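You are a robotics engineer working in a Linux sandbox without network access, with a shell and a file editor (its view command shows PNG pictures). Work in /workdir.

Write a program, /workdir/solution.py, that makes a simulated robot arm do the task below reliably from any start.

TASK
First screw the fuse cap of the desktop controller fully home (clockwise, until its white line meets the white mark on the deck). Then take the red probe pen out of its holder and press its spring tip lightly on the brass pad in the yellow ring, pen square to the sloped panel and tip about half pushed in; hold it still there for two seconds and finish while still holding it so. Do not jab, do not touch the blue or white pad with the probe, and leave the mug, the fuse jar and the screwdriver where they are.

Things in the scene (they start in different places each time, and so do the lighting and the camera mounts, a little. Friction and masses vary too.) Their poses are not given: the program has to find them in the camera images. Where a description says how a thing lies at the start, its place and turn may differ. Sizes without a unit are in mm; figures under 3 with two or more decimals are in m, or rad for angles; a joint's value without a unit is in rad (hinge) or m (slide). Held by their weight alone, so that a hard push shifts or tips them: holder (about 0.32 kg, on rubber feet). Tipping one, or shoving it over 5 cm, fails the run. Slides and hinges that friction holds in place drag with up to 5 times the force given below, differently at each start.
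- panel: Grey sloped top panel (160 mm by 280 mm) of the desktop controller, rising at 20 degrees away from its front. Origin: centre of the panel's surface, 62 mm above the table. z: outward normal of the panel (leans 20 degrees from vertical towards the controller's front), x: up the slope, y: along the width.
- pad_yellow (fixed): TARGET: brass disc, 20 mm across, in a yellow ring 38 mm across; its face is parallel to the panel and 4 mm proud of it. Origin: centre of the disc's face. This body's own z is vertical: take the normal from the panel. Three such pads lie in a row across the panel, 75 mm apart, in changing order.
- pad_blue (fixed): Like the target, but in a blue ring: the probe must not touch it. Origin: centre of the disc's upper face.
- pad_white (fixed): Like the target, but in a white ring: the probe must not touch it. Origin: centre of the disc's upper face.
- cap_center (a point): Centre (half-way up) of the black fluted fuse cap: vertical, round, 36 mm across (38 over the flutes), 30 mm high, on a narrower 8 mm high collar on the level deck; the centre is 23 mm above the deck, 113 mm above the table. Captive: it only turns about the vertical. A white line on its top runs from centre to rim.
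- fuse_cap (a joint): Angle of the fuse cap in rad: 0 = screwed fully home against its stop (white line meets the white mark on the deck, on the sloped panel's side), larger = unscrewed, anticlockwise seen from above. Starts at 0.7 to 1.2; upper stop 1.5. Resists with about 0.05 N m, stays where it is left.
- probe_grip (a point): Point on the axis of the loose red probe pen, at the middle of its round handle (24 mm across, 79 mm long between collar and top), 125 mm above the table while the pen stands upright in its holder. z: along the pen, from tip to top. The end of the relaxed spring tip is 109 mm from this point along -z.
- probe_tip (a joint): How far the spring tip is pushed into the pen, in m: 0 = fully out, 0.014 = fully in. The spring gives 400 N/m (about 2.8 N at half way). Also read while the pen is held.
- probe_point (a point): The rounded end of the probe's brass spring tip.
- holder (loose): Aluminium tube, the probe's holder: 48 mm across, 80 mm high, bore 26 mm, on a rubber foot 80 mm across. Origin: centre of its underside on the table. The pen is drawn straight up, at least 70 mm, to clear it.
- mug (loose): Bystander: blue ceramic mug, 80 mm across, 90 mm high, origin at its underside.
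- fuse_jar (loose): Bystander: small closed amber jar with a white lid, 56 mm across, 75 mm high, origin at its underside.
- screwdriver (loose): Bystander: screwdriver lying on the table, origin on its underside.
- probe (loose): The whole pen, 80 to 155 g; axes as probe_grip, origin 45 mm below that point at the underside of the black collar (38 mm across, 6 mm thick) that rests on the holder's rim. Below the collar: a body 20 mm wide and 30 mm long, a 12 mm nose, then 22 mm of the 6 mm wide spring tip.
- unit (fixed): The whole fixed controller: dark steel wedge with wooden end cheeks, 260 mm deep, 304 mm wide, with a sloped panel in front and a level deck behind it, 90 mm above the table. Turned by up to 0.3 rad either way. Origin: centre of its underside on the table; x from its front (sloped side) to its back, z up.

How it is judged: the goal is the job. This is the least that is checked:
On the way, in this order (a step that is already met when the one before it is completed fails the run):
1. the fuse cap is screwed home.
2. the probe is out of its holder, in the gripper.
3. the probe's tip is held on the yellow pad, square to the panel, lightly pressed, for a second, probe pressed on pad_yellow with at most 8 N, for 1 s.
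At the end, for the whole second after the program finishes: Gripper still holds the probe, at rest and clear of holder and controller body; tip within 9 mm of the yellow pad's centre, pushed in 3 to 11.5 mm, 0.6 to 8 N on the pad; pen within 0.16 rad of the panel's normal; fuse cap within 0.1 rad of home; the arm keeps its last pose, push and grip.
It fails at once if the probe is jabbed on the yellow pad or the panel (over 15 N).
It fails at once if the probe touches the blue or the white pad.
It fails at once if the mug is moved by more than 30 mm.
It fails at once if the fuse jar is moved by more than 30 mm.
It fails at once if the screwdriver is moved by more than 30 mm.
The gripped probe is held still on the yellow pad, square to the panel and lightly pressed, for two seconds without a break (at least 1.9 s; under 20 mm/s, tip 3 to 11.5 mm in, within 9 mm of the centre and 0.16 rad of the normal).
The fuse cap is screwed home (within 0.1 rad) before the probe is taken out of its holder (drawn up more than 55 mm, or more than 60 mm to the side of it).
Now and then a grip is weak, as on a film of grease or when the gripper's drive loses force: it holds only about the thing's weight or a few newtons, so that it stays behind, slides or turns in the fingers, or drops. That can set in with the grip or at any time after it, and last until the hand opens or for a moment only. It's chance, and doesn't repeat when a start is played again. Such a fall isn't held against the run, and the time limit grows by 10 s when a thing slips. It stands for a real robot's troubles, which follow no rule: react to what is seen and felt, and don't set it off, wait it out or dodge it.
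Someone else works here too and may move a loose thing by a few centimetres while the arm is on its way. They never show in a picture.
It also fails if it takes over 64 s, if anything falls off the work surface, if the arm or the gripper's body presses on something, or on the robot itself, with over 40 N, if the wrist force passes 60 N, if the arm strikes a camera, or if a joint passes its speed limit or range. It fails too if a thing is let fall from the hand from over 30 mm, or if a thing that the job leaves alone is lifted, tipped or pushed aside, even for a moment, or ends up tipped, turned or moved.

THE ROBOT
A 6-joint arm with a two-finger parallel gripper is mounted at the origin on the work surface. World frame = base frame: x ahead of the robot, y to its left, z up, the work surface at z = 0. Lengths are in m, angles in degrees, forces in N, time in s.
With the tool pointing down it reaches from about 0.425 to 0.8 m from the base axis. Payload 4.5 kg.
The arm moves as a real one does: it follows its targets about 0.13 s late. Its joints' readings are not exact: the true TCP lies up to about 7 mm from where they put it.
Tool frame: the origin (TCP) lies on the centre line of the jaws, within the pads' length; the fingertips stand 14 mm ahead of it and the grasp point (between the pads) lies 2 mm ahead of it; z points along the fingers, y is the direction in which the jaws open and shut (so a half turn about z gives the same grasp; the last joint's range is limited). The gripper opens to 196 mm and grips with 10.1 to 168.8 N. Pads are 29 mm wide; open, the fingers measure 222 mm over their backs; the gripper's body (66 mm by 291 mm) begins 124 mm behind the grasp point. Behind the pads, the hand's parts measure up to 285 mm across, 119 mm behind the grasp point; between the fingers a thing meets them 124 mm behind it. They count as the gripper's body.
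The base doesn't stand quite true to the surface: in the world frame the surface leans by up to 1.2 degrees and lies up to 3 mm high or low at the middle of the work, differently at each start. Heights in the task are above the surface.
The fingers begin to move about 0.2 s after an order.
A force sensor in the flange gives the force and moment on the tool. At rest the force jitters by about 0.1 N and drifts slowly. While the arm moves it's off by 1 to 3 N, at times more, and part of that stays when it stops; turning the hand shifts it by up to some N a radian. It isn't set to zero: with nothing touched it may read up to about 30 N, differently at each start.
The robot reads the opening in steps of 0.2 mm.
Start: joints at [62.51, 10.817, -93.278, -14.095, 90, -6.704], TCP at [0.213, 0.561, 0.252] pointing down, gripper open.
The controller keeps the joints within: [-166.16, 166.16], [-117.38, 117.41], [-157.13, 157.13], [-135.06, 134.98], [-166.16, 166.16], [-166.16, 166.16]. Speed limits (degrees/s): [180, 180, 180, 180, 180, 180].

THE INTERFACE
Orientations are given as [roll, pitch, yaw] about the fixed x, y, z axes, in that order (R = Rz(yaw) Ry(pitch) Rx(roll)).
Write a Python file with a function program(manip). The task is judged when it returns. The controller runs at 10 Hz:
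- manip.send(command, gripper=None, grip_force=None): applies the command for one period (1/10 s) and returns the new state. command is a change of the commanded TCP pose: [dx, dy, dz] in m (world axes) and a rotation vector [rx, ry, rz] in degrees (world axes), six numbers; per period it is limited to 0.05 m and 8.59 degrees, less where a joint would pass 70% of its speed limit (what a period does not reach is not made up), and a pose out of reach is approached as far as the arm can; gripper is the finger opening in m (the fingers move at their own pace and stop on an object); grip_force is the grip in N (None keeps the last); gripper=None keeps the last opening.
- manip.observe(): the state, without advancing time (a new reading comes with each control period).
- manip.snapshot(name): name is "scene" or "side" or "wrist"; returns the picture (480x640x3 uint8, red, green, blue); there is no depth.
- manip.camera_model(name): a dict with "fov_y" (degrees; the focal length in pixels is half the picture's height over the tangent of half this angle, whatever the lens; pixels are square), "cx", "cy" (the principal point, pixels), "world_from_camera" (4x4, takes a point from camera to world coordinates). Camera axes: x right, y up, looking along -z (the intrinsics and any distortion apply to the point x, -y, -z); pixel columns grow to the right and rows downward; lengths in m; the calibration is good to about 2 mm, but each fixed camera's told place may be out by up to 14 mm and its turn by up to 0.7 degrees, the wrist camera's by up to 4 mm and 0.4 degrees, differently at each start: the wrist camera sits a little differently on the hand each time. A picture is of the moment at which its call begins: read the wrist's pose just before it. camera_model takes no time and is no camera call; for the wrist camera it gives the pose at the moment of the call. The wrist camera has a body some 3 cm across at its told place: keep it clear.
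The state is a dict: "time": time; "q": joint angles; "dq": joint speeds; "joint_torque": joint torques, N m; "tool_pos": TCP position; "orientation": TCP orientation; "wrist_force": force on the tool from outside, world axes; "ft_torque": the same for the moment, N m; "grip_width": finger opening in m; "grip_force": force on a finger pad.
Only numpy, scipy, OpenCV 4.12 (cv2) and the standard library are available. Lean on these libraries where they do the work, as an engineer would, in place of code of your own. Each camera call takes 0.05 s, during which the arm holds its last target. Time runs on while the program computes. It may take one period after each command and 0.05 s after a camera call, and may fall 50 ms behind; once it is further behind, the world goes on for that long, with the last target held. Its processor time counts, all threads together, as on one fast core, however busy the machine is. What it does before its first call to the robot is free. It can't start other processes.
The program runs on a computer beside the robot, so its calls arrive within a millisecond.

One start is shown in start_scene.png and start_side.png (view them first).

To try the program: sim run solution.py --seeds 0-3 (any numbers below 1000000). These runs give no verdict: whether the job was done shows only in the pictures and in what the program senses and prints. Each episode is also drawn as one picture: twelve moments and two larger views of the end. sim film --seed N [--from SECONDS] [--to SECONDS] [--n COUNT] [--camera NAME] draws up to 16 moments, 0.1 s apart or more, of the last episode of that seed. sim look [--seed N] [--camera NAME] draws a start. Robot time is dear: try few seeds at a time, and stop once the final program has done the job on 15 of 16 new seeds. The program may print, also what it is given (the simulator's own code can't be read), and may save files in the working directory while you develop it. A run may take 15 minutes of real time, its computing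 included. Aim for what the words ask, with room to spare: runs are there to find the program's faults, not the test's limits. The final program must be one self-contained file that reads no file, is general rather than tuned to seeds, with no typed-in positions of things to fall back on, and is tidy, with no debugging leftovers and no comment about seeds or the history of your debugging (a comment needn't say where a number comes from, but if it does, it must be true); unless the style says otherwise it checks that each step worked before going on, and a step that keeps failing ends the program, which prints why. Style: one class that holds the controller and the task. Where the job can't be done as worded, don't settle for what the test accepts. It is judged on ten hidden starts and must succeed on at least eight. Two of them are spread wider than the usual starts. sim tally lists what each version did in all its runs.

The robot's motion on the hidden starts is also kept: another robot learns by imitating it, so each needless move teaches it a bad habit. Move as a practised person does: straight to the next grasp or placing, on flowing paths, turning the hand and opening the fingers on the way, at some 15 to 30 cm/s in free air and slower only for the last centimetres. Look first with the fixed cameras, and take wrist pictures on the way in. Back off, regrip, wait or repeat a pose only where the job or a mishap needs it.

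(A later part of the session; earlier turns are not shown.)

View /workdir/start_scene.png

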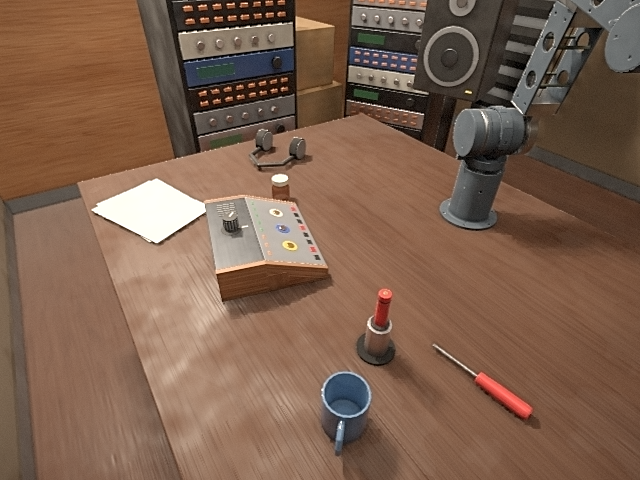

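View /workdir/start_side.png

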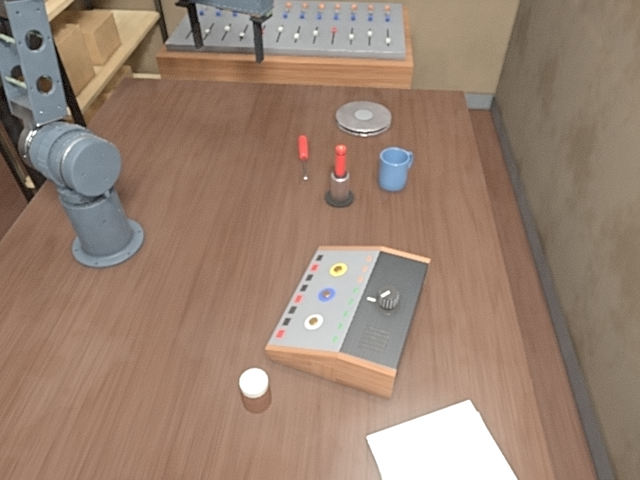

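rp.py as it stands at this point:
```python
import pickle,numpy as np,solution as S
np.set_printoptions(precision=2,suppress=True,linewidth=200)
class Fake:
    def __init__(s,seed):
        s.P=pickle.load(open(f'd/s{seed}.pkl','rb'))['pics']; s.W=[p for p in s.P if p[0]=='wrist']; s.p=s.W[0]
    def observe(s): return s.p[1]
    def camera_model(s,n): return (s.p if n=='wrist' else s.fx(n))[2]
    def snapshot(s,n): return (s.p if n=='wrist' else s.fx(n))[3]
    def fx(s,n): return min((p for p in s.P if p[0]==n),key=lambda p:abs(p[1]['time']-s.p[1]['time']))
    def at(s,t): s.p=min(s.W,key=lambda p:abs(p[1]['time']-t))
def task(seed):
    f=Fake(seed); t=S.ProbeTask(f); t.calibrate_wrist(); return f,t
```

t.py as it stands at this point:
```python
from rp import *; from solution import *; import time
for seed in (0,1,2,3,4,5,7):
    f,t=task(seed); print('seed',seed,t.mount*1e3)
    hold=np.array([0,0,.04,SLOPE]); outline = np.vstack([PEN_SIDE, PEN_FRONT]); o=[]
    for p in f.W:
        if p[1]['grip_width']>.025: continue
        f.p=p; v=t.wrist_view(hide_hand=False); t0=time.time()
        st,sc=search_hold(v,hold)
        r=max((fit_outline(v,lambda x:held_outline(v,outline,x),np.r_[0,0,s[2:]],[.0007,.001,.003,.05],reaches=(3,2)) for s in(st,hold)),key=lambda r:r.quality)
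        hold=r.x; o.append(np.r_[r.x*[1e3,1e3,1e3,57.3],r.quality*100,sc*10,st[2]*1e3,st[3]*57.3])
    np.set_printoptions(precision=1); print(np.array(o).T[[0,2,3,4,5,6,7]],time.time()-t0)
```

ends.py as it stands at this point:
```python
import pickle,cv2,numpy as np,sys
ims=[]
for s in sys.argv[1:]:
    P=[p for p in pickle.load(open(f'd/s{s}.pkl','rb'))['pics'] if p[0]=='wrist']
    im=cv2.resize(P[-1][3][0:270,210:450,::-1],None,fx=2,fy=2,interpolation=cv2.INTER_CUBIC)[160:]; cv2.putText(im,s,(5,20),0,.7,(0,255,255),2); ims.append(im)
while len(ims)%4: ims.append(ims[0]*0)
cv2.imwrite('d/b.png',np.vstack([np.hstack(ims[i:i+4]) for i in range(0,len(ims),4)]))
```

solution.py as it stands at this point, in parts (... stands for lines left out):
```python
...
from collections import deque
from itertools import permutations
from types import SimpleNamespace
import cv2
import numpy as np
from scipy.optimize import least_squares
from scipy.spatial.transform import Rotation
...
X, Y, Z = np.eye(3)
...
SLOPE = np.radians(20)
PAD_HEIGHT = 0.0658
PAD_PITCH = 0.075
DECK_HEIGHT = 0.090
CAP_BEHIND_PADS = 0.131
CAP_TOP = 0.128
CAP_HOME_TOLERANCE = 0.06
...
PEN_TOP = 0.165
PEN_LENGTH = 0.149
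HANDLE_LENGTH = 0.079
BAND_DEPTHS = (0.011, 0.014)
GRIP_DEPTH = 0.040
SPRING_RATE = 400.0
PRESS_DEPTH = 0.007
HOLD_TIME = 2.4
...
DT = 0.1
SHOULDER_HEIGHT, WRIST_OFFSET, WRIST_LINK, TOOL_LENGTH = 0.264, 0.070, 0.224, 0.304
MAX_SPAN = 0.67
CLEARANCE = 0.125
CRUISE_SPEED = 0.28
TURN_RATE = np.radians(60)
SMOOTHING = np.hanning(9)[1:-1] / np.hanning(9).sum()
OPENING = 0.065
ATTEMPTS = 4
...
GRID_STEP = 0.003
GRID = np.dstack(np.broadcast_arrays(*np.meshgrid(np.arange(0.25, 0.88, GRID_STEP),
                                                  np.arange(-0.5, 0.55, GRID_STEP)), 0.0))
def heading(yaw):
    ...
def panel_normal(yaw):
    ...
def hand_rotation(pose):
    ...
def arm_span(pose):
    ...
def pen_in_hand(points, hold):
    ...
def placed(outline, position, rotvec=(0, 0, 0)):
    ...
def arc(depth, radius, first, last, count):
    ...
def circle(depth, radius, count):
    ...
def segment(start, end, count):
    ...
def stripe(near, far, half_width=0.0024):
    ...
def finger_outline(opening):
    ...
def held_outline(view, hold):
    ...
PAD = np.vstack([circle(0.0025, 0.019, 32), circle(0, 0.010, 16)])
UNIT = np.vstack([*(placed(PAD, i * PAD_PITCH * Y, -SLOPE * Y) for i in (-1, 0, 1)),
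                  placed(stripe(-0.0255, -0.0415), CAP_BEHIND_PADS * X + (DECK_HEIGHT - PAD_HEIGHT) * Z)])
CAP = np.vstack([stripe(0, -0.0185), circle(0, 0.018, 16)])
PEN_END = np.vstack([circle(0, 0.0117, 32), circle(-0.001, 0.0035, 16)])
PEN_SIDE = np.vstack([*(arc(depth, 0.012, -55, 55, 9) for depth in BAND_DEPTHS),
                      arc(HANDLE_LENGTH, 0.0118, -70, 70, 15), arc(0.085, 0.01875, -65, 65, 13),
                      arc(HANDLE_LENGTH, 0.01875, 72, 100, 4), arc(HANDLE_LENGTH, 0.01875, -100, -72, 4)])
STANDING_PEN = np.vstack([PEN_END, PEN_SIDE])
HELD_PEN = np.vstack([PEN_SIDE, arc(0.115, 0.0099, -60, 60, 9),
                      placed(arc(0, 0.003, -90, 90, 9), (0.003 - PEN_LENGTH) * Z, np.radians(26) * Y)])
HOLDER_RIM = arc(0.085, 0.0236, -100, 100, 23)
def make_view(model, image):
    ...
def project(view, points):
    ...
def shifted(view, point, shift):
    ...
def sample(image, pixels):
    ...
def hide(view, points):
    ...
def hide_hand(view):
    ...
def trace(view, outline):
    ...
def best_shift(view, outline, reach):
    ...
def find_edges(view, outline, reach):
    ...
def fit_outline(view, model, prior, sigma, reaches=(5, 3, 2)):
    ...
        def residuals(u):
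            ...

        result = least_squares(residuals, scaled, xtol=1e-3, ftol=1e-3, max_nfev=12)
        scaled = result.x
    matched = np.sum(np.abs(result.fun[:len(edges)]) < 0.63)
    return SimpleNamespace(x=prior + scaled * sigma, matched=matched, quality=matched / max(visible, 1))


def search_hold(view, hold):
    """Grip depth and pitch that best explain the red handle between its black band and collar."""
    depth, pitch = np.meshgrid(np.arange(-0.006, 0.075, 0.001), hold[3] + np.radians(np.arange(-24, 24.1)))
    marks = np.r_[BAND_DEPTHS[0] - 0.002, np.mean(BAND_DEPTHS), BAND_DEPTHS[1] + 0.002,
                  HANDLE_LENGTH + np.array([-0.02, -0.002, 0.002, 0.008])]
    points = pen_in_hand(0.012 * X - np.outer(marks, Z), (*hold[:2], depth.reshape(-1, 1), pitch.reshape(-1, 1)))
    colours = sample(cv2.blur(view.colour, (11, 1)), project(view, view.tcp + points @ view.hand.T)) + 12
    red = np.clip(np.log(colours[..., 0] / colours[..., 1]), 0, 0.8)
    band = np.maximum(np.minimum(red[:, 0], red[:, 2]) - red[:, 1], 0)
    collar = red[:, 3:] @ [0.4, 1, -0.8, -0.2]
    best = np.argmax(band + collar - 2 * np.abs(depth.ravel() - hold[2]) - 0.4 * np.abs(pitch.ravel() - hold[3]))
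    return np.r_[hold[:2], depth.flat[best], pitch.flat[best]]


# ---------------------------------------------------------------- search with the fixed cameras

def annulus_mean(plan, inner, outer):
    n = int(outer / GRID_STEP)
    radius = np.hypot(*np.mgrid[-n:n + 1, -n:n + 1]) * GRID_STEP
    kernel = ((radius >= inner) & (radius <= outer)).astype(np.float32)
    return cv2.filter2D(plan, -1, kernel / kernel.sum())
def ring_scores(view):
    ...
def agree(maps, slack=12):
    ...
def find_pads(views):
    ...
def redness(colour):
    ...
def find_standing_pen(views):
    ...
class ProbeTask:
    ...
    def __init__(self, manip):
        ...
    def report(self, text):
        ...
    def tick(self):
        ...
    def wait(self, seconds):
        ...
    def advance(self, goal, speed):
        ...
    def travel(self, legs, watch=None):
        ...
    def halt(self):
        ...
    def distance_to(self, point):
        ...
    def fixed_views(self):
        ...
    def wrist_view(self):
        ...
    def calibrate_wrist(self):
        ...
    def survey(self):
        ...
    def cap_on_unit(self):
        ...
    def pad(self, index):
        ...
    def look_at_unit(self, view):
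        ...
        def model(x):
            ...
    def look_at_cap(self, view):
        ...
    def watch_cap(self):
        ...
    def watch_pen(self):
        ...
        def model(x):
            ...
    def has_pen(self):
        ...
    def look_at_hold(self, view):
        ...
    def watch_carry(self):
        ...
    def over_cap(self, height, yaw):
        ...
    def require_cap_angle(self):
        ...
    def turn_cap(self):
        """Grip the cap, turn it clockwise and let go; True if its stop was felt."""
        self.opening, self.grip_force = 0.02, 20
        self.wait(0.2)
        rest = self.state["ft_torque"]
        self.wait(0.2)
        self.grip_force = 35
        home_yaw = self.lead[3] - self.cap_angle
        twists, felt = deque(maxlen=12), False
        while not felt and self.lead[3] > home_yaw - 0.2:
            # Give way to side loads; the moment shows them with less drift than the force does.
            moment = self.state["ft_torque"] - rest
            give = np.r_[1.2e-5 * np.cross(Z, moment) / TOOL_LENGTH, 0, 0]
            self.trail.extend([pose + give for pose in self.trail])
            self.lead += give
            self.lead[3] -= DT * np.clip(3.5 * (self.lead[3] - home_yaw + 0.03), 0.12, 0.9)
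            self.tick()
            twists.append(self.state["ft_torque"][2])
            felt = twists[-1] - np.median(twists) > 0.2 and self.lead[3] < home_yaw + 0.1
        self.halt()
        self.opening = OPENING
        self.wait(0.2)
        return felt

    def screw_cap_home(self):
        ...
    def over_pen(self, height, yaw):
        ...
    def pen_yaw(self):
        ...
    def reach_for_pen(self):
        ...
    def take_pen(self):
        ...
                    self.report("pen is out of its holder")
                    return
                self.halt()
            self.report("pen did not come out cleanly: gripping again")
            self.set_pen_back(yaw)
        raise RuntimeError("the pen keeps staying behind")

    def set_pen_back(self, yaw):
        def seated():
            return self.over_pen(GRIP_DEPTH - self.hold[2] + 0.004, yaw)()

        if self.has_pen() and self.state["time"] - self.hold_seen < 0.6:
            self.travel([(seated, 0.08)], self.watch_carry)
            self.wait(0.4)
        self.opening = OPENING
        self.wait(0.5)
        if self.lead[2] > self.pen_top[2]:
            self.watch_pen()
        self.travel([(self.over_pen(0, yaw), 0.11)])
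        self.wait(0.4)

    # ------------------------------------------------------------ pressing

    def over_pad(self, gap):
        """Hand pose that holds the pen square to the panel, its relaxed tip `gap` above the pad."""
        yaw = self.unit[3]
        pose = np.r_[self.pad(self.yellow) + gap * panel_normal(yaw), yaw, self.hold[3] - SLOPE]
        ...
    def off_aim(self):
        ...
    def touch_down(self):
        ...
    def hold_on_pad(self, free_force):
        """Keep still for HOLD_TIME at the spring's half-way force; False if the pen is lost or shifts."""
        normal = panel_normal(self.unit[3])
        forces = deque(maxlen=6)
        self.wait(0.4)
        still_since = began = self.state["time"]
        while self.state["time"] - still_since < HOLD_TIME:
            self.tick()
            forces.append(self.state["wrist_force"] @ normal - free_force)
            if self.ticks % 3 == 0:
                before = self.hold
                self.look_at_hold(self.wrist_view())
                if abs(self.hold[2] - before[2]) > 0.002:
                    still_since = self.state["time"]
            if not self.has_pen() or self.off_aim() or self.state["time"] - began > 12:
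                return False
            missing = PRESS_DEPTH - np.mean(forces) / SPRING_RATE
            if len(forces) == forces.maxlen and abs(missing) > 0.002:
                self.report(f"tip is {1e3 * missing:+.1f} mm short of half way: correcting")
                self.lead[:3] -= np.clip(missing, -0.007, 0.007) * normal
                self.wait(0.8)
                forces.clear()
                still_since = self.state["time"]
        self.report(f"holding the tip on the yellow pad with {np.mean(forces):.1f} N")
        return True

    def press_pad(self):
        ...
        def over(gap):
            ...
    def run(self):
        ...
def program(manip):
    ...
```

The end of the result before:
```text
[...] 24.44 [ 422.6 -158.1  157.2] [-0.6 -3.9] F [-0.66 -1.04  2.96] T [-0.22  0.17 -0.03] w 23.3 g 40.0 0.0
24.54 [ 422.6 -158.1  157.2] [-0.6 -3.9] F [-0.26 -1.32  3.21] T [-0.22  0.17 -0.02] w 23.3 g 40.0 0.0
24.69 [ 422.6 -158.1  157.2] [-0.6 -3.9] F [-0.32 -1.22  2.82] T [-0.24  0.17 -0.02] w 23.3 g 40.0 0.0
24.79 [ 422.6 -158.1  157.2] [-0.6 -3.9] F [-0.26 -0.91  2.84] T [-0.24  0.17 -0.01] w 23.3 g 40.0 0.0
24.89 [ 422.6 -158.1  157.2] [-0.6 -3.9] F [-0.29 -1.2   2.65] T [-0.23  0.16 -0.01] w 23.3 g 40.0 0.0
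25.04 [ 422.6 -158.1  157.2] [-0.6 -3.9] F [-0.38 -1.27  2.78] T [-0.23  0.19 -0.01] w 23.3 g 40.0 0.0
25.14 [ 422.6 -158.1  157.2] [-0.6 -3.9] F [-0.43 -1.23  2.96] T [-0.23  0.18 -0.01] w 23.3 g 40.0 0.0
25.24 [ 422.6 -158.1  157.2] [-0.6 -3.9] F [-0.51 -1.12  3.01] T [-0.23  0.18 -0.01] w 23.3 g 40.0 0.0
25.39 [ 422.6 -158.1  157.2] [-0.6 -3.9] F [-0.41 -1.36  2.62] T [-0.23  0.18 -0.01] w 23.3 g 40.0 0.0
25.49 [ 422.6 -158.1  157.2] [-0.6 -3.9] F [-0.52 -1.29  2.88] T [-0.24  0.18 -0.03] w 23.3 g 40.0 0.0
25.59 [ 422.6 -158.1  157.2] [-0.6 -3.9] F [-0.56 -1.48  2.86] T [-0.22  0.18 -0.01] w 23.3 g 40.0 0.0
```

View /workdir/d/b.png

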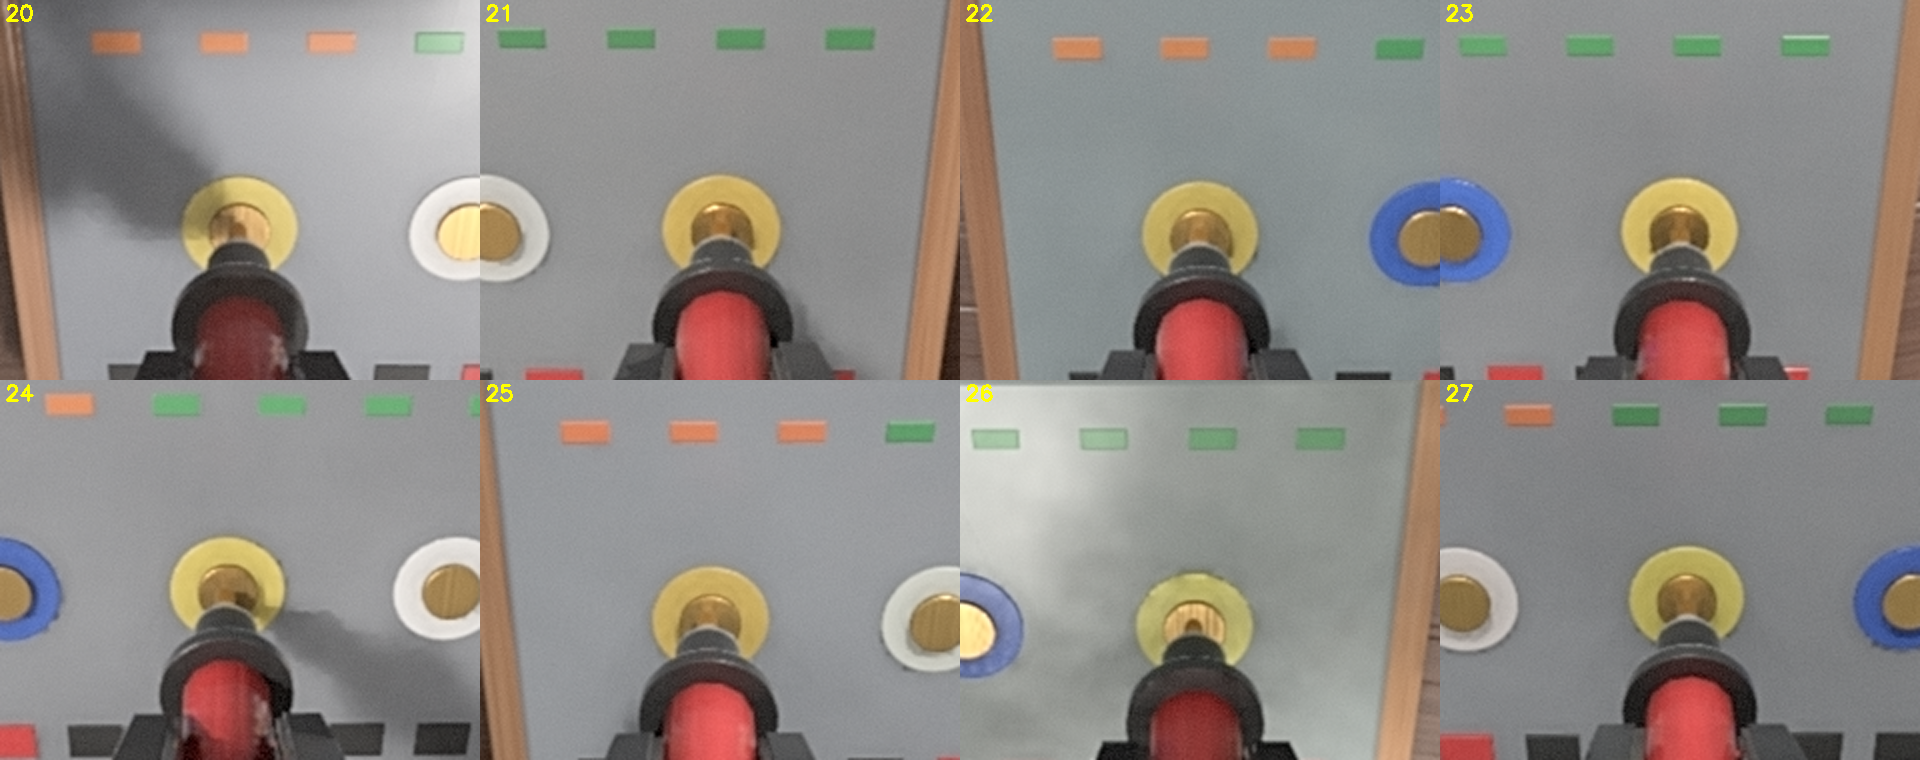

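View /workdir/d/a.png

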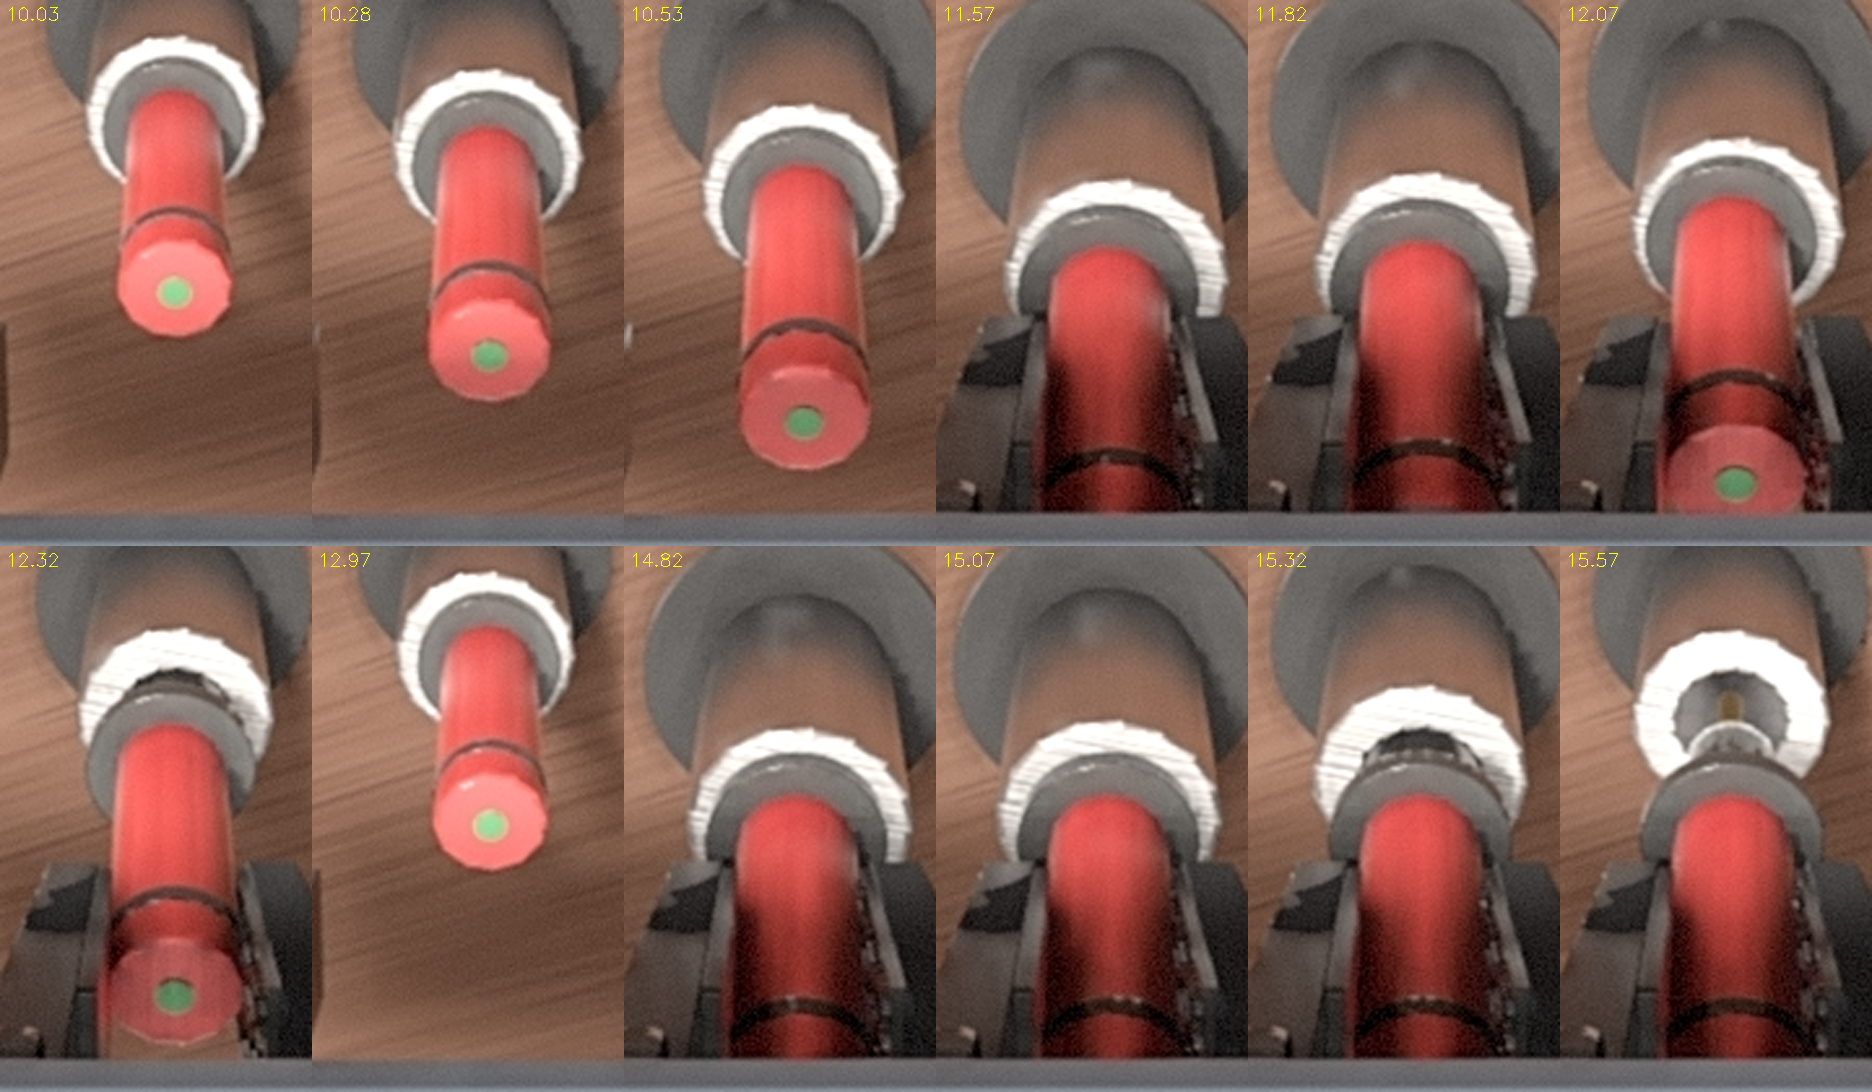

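```bash
cd /workdir; cat > t.py <<'E'
from rp import *; from solution import *; import time
f,t=task(21)
for tt in(11.57,11.82,12.07,12.32):
    f.at(tt); v=t.wrist_view(); hold=np.array([0,0,.04,SLOPE]); st=search_hold(v,hold)
    r=fit_outline(v,lambda x:held_outline(v,x),np.r_[0,0,st[2:]],[.0007,.001,.003,.05],reaches=(3,2)); print(st*[1e3,1e3,1e3,57.3],r.x*[1e3,1e3,1e3,57.3],r.quality)
    r=max((fit_outline(v,lambda x:held_outline(v,x),np.r_[0,0,d,SLOPE],[.0007,.001,.003,.05],reaches=(3,2)) for d in np.arange(0,.045,.002)),key=lambda r:r.quality); print('   ',r.x*[1e3,1e3,1e3,57.3],r.quality)
E
python3 t.py
cat > pl.py <<'E'
import pickle,sys,numpy as np,cv2,solution as S
ims=[]
for s in sys.argv[1:]:
    L=[o for _,_,o in pickle.load(open(f'd/s{s}.pkl','rb'))['log']]; e=L[-1]; n=S.panel_normal(np.radians(e['orientation'][2])); side=S.heading(np.radians(e['orientation'][2])+np.pi/2)
    d=np.array([(o['tool_pos']-e['tool_pos'])@n for o in L])*1e3; i=np.nonzero(np.array([np.linalg.norm(o['tool_pos']-e['tool_pos']) for o in L])>.025)[0][-1]
    L=L[i:];d=d[i:]; F=np.array([o['wrist_force']@n for o in L]); M=np.array([o['ft_torque'] for o in L]); F-=F[(d>10)&(d<18)].mean(); M-=M[(d>10)&(d<18)].mean(0)
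    im=np.full((300,480,3),255,np.uint8)
    for k in range(0,26): cv2.line(im,(440-k*18,0),(440-k*18,300),(150,150,150) if k==7 else (230,230,230))
    for k in range(-1,5): cv2.line(im,(0,230-k*50),(480,230-k*50),(200,200,200))
    for a,b,m in zip(d,F,M):
        cv2.circle(im,(int(440-a*18),int(230-b*50)),2,(0,0,255),-1); cv2.circle(im,(int(440-a*18),int(230-m@side*500)),2,(255,0,0),-1);cv2.circle(im,(int(440-a*18),int(230-m@np.cross(side,S.Z)*500)),1,(0,150,0),-1)
    cv2.putText(im,s,(5,20),0,.7,(0,0,0),2); ims.append(im)
while len(ims)%4: ims.append(ims[0]*0)
cv2.imwrite('d/b.png',np.vstack([np.hstack(ims[i:i+4]) for i in range(0,len(ims),4)]))
E
python3 pl.py 0 1 2 3 4 5 7 20 21 22 23 24 25 26 27
```

View /workdir/d/b.png

```text
[ 0.  0. 40. 20.] [ 0.19  0.49 39.9  19.7 ] 0.6666666666666666
    [ 0.19  0.49 39.9  19.7 ] 0.6666666666666666
[ 0.  0. 37. 20.] [ 0.17  0.59 37.62 19.94] 0.6666666666666666
    [ 0.23  0.59 37.71 19.92] 0.6666666666666666
[ 0.  0. 35. 38.] [-0.12 -0.39 34.57 36.93] 0.25
    [ 0.21  0.51 18.33 20.02] 0.6944444444444444
[ 0.  0. 29. 37.] [-0.06 -0.19 29.85 36.76] 0.3055555555555556
    [ 0.14  0.33  8.81 19.79] 0.5416666666666666
```

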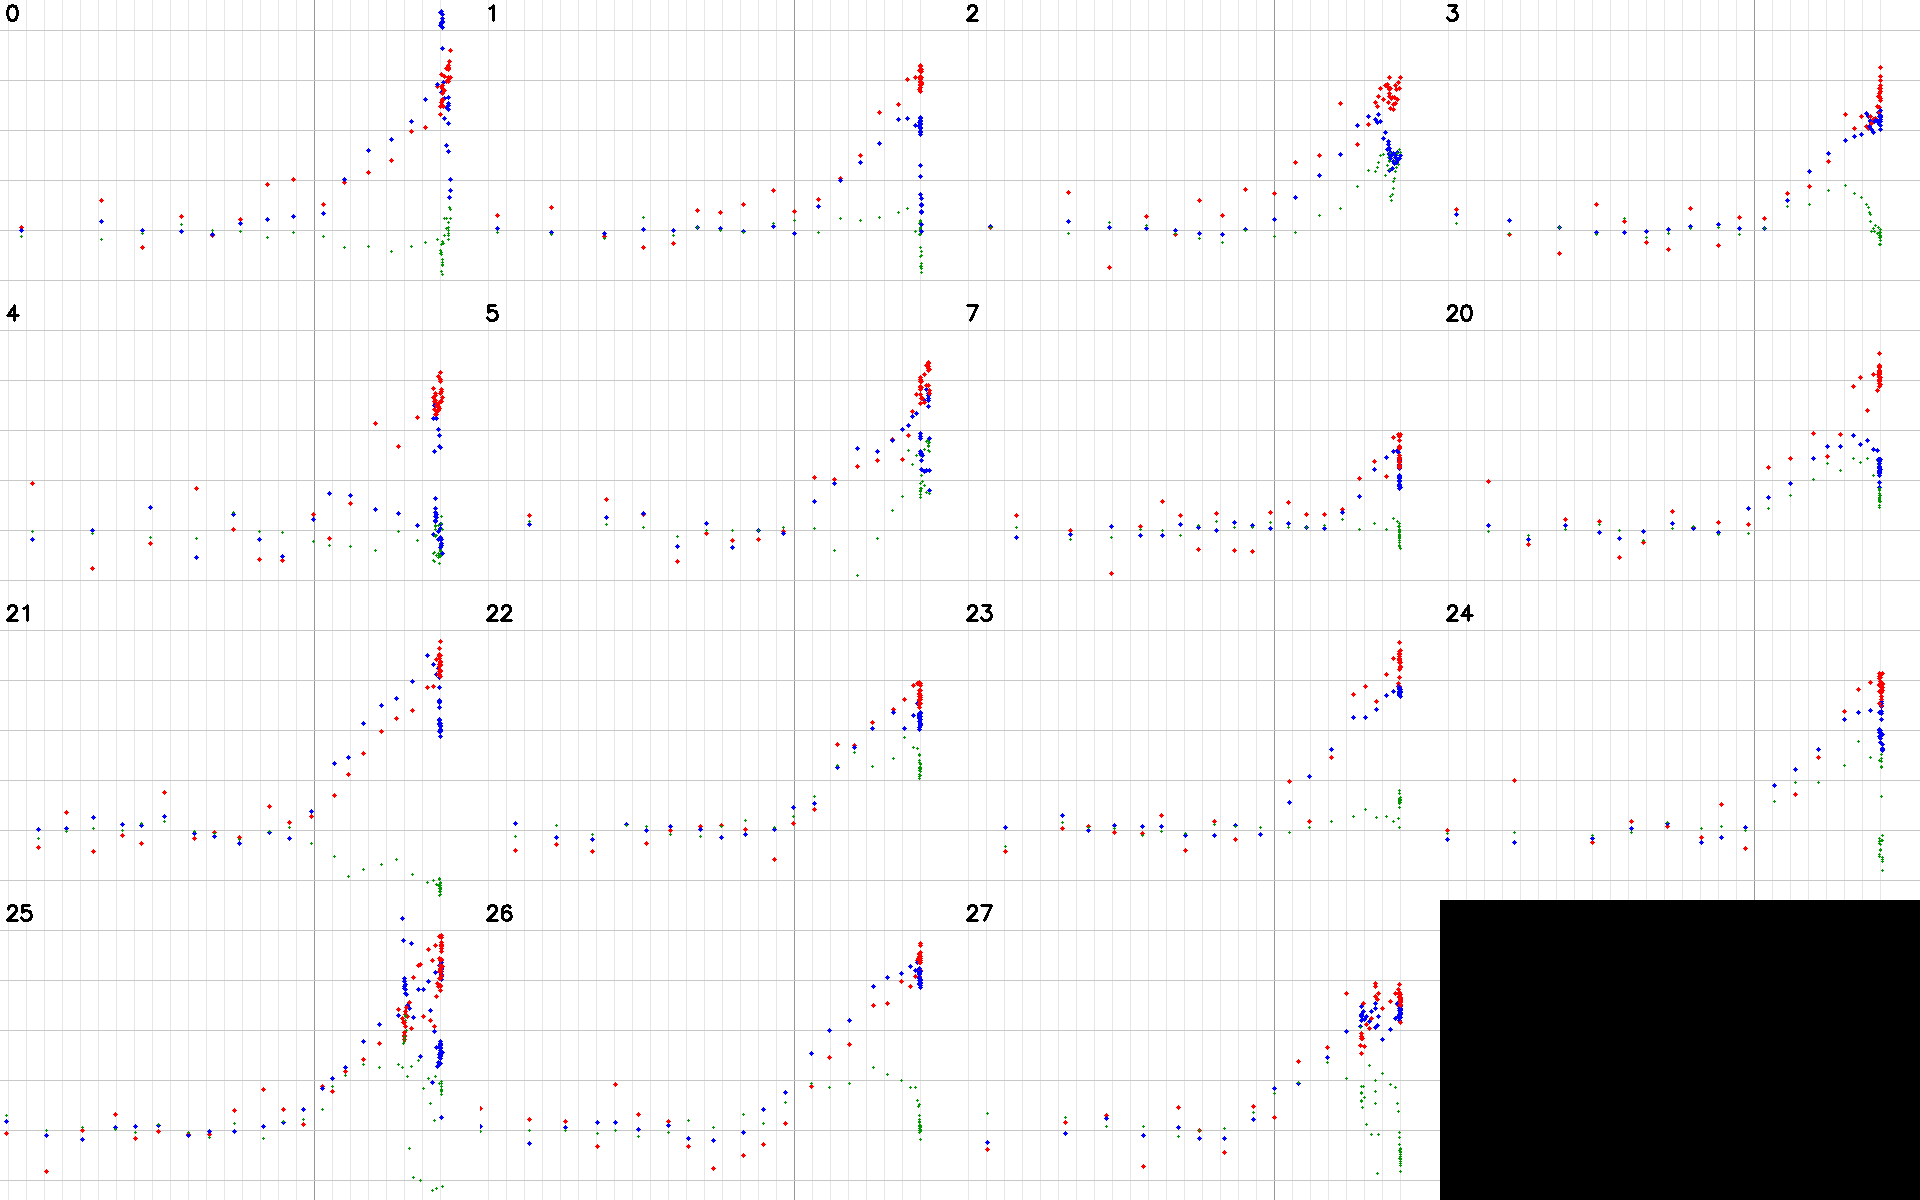

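```bash
cd /workdir; python3 - <<'E'
s=open('solution.py').read()
a=s.index('def search_hold'); b=s.index('# ---------------------------------------------------------------- search with')
s=s[:a]+'''def search_hold(view, hold):
    """Rough grip depth and pitch: where the red handle ends at the collar and most edges agree."""
    depth, pitch = np.meshgrid(np.arange(-0.008, 0.075, 0.001), hold[3] + np.radians(np.arange(-25, 25.1)))
    marks = 0.012 * X - np.outer(HANDLE_LENGTH + np.array([-0.02, -0.002, 0.002, 0.008]), Z)
    points = pen_in_hand(marks, (*hold[:2], depth.reshape(-1, 1), pitch.reshape(-1, 1)))
    colours = sample(cv2.blur(view.colour, (11, 1)), project(view, view.tcp + points @ view.hand.T)) + 12
    at_collar = np.clip(np.log(colours[..., 0] / colours[..., 1]), 0, 0.8) @ [0.4, 1, -0.8, -0.2]
    holds = [np.r_[hold[:2], depth.flat[i], pitch.flat[i]] for i in np.argsort(at_collar)[-150:]]
    pixels, normals, _ = trace(view, np.vstack([held_outline(view, hold) for hold in holds]))
    inside, outside = np.sqrt(sample(view.colour, np.stack([pixels - 1.5 * normals, pixels + 1.5 * normals])))
    support = np.minimum(np.linalg.norm(inside - outside, axis=1), 2).reshape(len(holds), -1).mean(axis=1)
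    return holds[np.argmax(support)]


'''+s[b:]
s=s.replace('''        self.opening, self.grip_force = 0.02, 20
        self.wait(0.2)
        rest = self.state["ft_torque"]
        self.wait(0.2)
        self.grip_force = 35
        home_yaw = self.lead[3] - self.cap_angle
        twists, felt = deque(maxlen=12), False
''','''        self.opening, self.grip_force = 0.02, 12
        self.wait(0.2)
        rest = self.state["ft_torque"]
        self.wait(0.2)
        home_yaw = self.lead[3] - self.cap_angle
        twists, felt = deque(maxlen=4), False
''')
s=s.replace('''            self.lead += give
''','''            self.lead += give
            self.grip_force = min(self.grip_force + 5, 35)
''')
s=s.replace('''felt = twists[-1] - np.median(twists) > 0.2 and self.lead[3] < home_yaw + 0.1''','''felt = twists[-1] - twists[0] > 0.2 and self.command[3] < home_yaw + 0.06''')
a=s.index('    def set_pen_back'); b=s.index('        self.opening = OPENING\n        self.wait(0.5)\n        if self.lead[2]')
s=s[:a]+'''    def set_pen_back(self, yaw):
        """Lower the pen until its collar is on the holder, let go, and return to the gripping pose."""
        def seated():
            return self.over_pen(max(GRIP_DEPTH - self.hold[2], 0) + 0.004, yaw)()

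        def landed():
            gone = self.watch_carry()
            self.grip_force = 15
            return gone or self.state["wrist_force"][2] - hanging > 6

        self.wait(0.2)
        hanging = self.state["wrist_force"][2]
        if not landed() and self.travel([(seated, 0.07)], landed):
            self.wait(0.4)
'''+s[b:]
s=s.replace("abs(missing) > 0.002:","abs(missing) > 0.003:").replace('''f"tip is {1e3 * missing:+.1f} mm short of half way: correcting"''','''f"pressing with {np.mean(forces):.1f} N: correcting"''')
open('solution.py','w').write(s)
E
cat > t.py <<'E'
from rp import *; from solution import *; import time
for seed in (21,0,1,2,3,4,5,7,20,22,23,24,25,26,27):
    f,t=task(seed); hold=np.array([0,0,.04,SLOPE]); o=[]
    for p in f.W:
        if p[1]['grip_width']>.025: continue
        f.p=p; v=t.wrist_view(); t0=time.time()
        st=search_hold(v,hold); t1=time.time()-t0
        r=fit_outline(v,lambda x:held_outline(v,x),np.r_[0,0,st[2:]],[.0007,.001,.003,.05],reaches=(3,2))
        o.append(np.r_[r.x*[1e3,1e3,1e3,57.3],r.quality*100])
    np.set_printoptions(precision=0); print(seed,round(t1,3)); print(np.array(o).T[2:].round().astype(int)[:,:32])
E
python3 t.py
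```

```text
21 0.018
[[40 38 18  9 41 41 41 41 41 41 41 41 41 41 41 41 41 41 41 41 41 41 41 41 41 41 39 40 40 43 41 41]
 [20 20 20 20 20 20 20 20 20 19 20 19 19 19 20 19 19 19 19 19 20 20 20 20 20 20 18 20 20 22 20 20]
 [65 67 69 53 62 60 71 67 68 67 65 65 57 74 67 67 61 57 58 64 58 69 68 68 71 64 72 74 69 60 71 72]]
0 0.019
[[39 27 35 37 39 39 39 39 39 39 39 39 39 39 39 37 37 37]
 [20 11 16 18 20 20 20 19 19 19 19 19 20 19 20 18 18 18]
 [61 44 50 69 65 64 68 67 74 68 67 74 62 58 61 69 69 68]]
1 0.014
[[40 40 39 40 40 40 40 40 40 40 40 40 40 40 40 41 41 41 40 40]
 [19 19 17 19 19 19 19 19 19 19 19 19 19 19 19 18 19 19 19 19]
 [67 67 57 61 67 61 65 69 76 78 78 75 78 85 74 79 71 75 75 69]]
2 0.011
[[40 39 40 40 40 40 41 40 40 40 41 40 40 41 40 40 40 40 41 41 41 41 41]
 [20 18 21 20 20 20 20 20 20 20 20 20 20 20 20 20 20 20 20 20 20 20 20]
 [67 69 67 61 74 78 72 72 64 74 61 78 75 69 76 74 68 72 71 60 64 61 60]]
3 0.011
[[39 39 38 37 39 39 38 38 38 38 38 38 38 39 36 38 36 39 38 38 38]
 [20 20 20 18 20 20 20 20 20 20 20 20 20 20 19 20 19 20 21 21 21]
 [64 61 57 57 78 72 79 82 79 81 79 72 71 76 68 61 72 58 54 54 57]]
4 0.011
[[41 41 41 41 41 41 41 41 42 41 41 41 41 41 41 41 41 41 41]
 [20 20 20 20 19 20 20 20 19 19 19 19 19 19 20 20 20 20 19]
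 [62 58 57 72 79 67 71 71 75 86 69 79 81 75 69 74 67 69 69]]
5 0.011
[[40 40 38 38 33 33 33 32 32 33 32 32 33 33 33 33 33]
 [20 20 18 18 20 20 20 20 20 20 20 20 19 19 19 20 19]
 [64 62 56 71 82 79 76 86 88 86 83 83 78 71 75 75 74]]
7 0.011
[[39 39 39 39 39 39 39 39 39 39 39 39 39 37 37 37 37 39]
 [21 21 21 21 20 21 21 21 21 20 21 21 20 19 19 19 19 21]
 [58 57 71 65 57 71 62 67 74 75 83 82 79 76 69 74 74 60]]
20 0.01
[[39 39 39 39 39 40 39 39 39 40 39 39 39 39 39 39 39 39 39 39 39 39 39 39 39 39 39 39]
 [20 20 20 20 20 20 20 20 20 19 20 20 20 20 20 20 20 20 20 20 19 20 19 19 20 19 20 20]
 [58 67 64 67 71 72 81 82 85 72 76 85 82 89 86 75 93 85 81 79 79 69 69 74 74 67 74 72]]
22 0.011
[[41 40 40 41 40 40 41 41 41 41 41 39 39 39 40 39 40 40 40 40 40 40 40 40 40 40 40 40 40]
 [19 20 20 19 20 20 20 19 19 19 19 18 18 18 20 18 20 20 20 20 20 20 20 20 20 20 20 20 20]
 [65 72 72 65 74 68 79 78 75 75 71 69 72 68 69 76 72 75 72 71 67 72 78 74 78 75 74 75 78]]
23 0.014
[[40 40 40 40 40 40 40 40 40 40 40 40 38 38 38 39 39 39 39 39 40 40 40 40 39 40 40 39]
 [20 20 20 20 20 20 20 20 20 20 20 20 18 18 18 20 20 20 20 20 19 20 20 20 20 20 20 20]
 [58 67 61 72 72 71 72 67 76 71 74 74 65 65 74 72 75 75 76 75 76 69 65 71 65 68 71 69]]
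24 0.011
[[39 35 37 37 39 39 39 39 39 39 39 39 39 39 39 39 39 39 39 39 39 39 39 39 37 37 39 37 39]
 [20 17 18 19 20 20 20 20 20 20 20 20 20 20 20 20 20 20 20 20 20 20 20 20 19 19 20 19 20]
 [57 58 74 69 74 74 76 74 83 74 68 65 61 68 67 71 64 68 65 68 58 60 57 57 65 68 62 68 54]]
25 0.015
[[41 39 41 41 41 41 41 41 41 41 41 41 41 41 41 41 41 41 41 41 39 42 40 41 40 41 40 40 40 41 41 41]
 [20 18 19 19 19 19 19 19 19 20 20 19 19 19 19 19 19 19 19 19 18 21 20 20 20 20 20 20 20 20 20 20]
 [71 50 69 71 72 75 69 69 75 75 69 67 65 64 76 75 74 72 74 67 72 61 75 75 71 69 71 74 61 75 68 71]]
26 0.011
[[41 41 41 41 41 41 41 41 41 41 41 41 41 41 41 41 41 41 41 41 41 41 41 41 41 41 41 41]
 [19 20 19 20 19 19 20 19 19 19 19 19 19 19 19 19 19 19 19 19 19 19 19 19 19 19 19 19]
 [69 74 74 65 74 71 78 68 85 92 88 85 86 81 78 83 90 90 86 83 74 74 79 81 72 74 78 76]]
27 0.011
[[39 39 39 40 39 39 39 39 39 39 39 39 39 39 39 39 37 39 37 39 39 39 37 39 41 42 43 41 43 43 43 43]
 [20 20 20 20 20 20 20 20 20 20 20 20 21 20 20 20 19 20 19 20 20 20 19 20 21 21 20 19 21 21 21 21]
 [62 67 72 78 82 81 75 67 71 68 75 72 65 82 81 79 69 76 68 68 69 69 71 60 58 61 56 60 56 57 56 57]]
```

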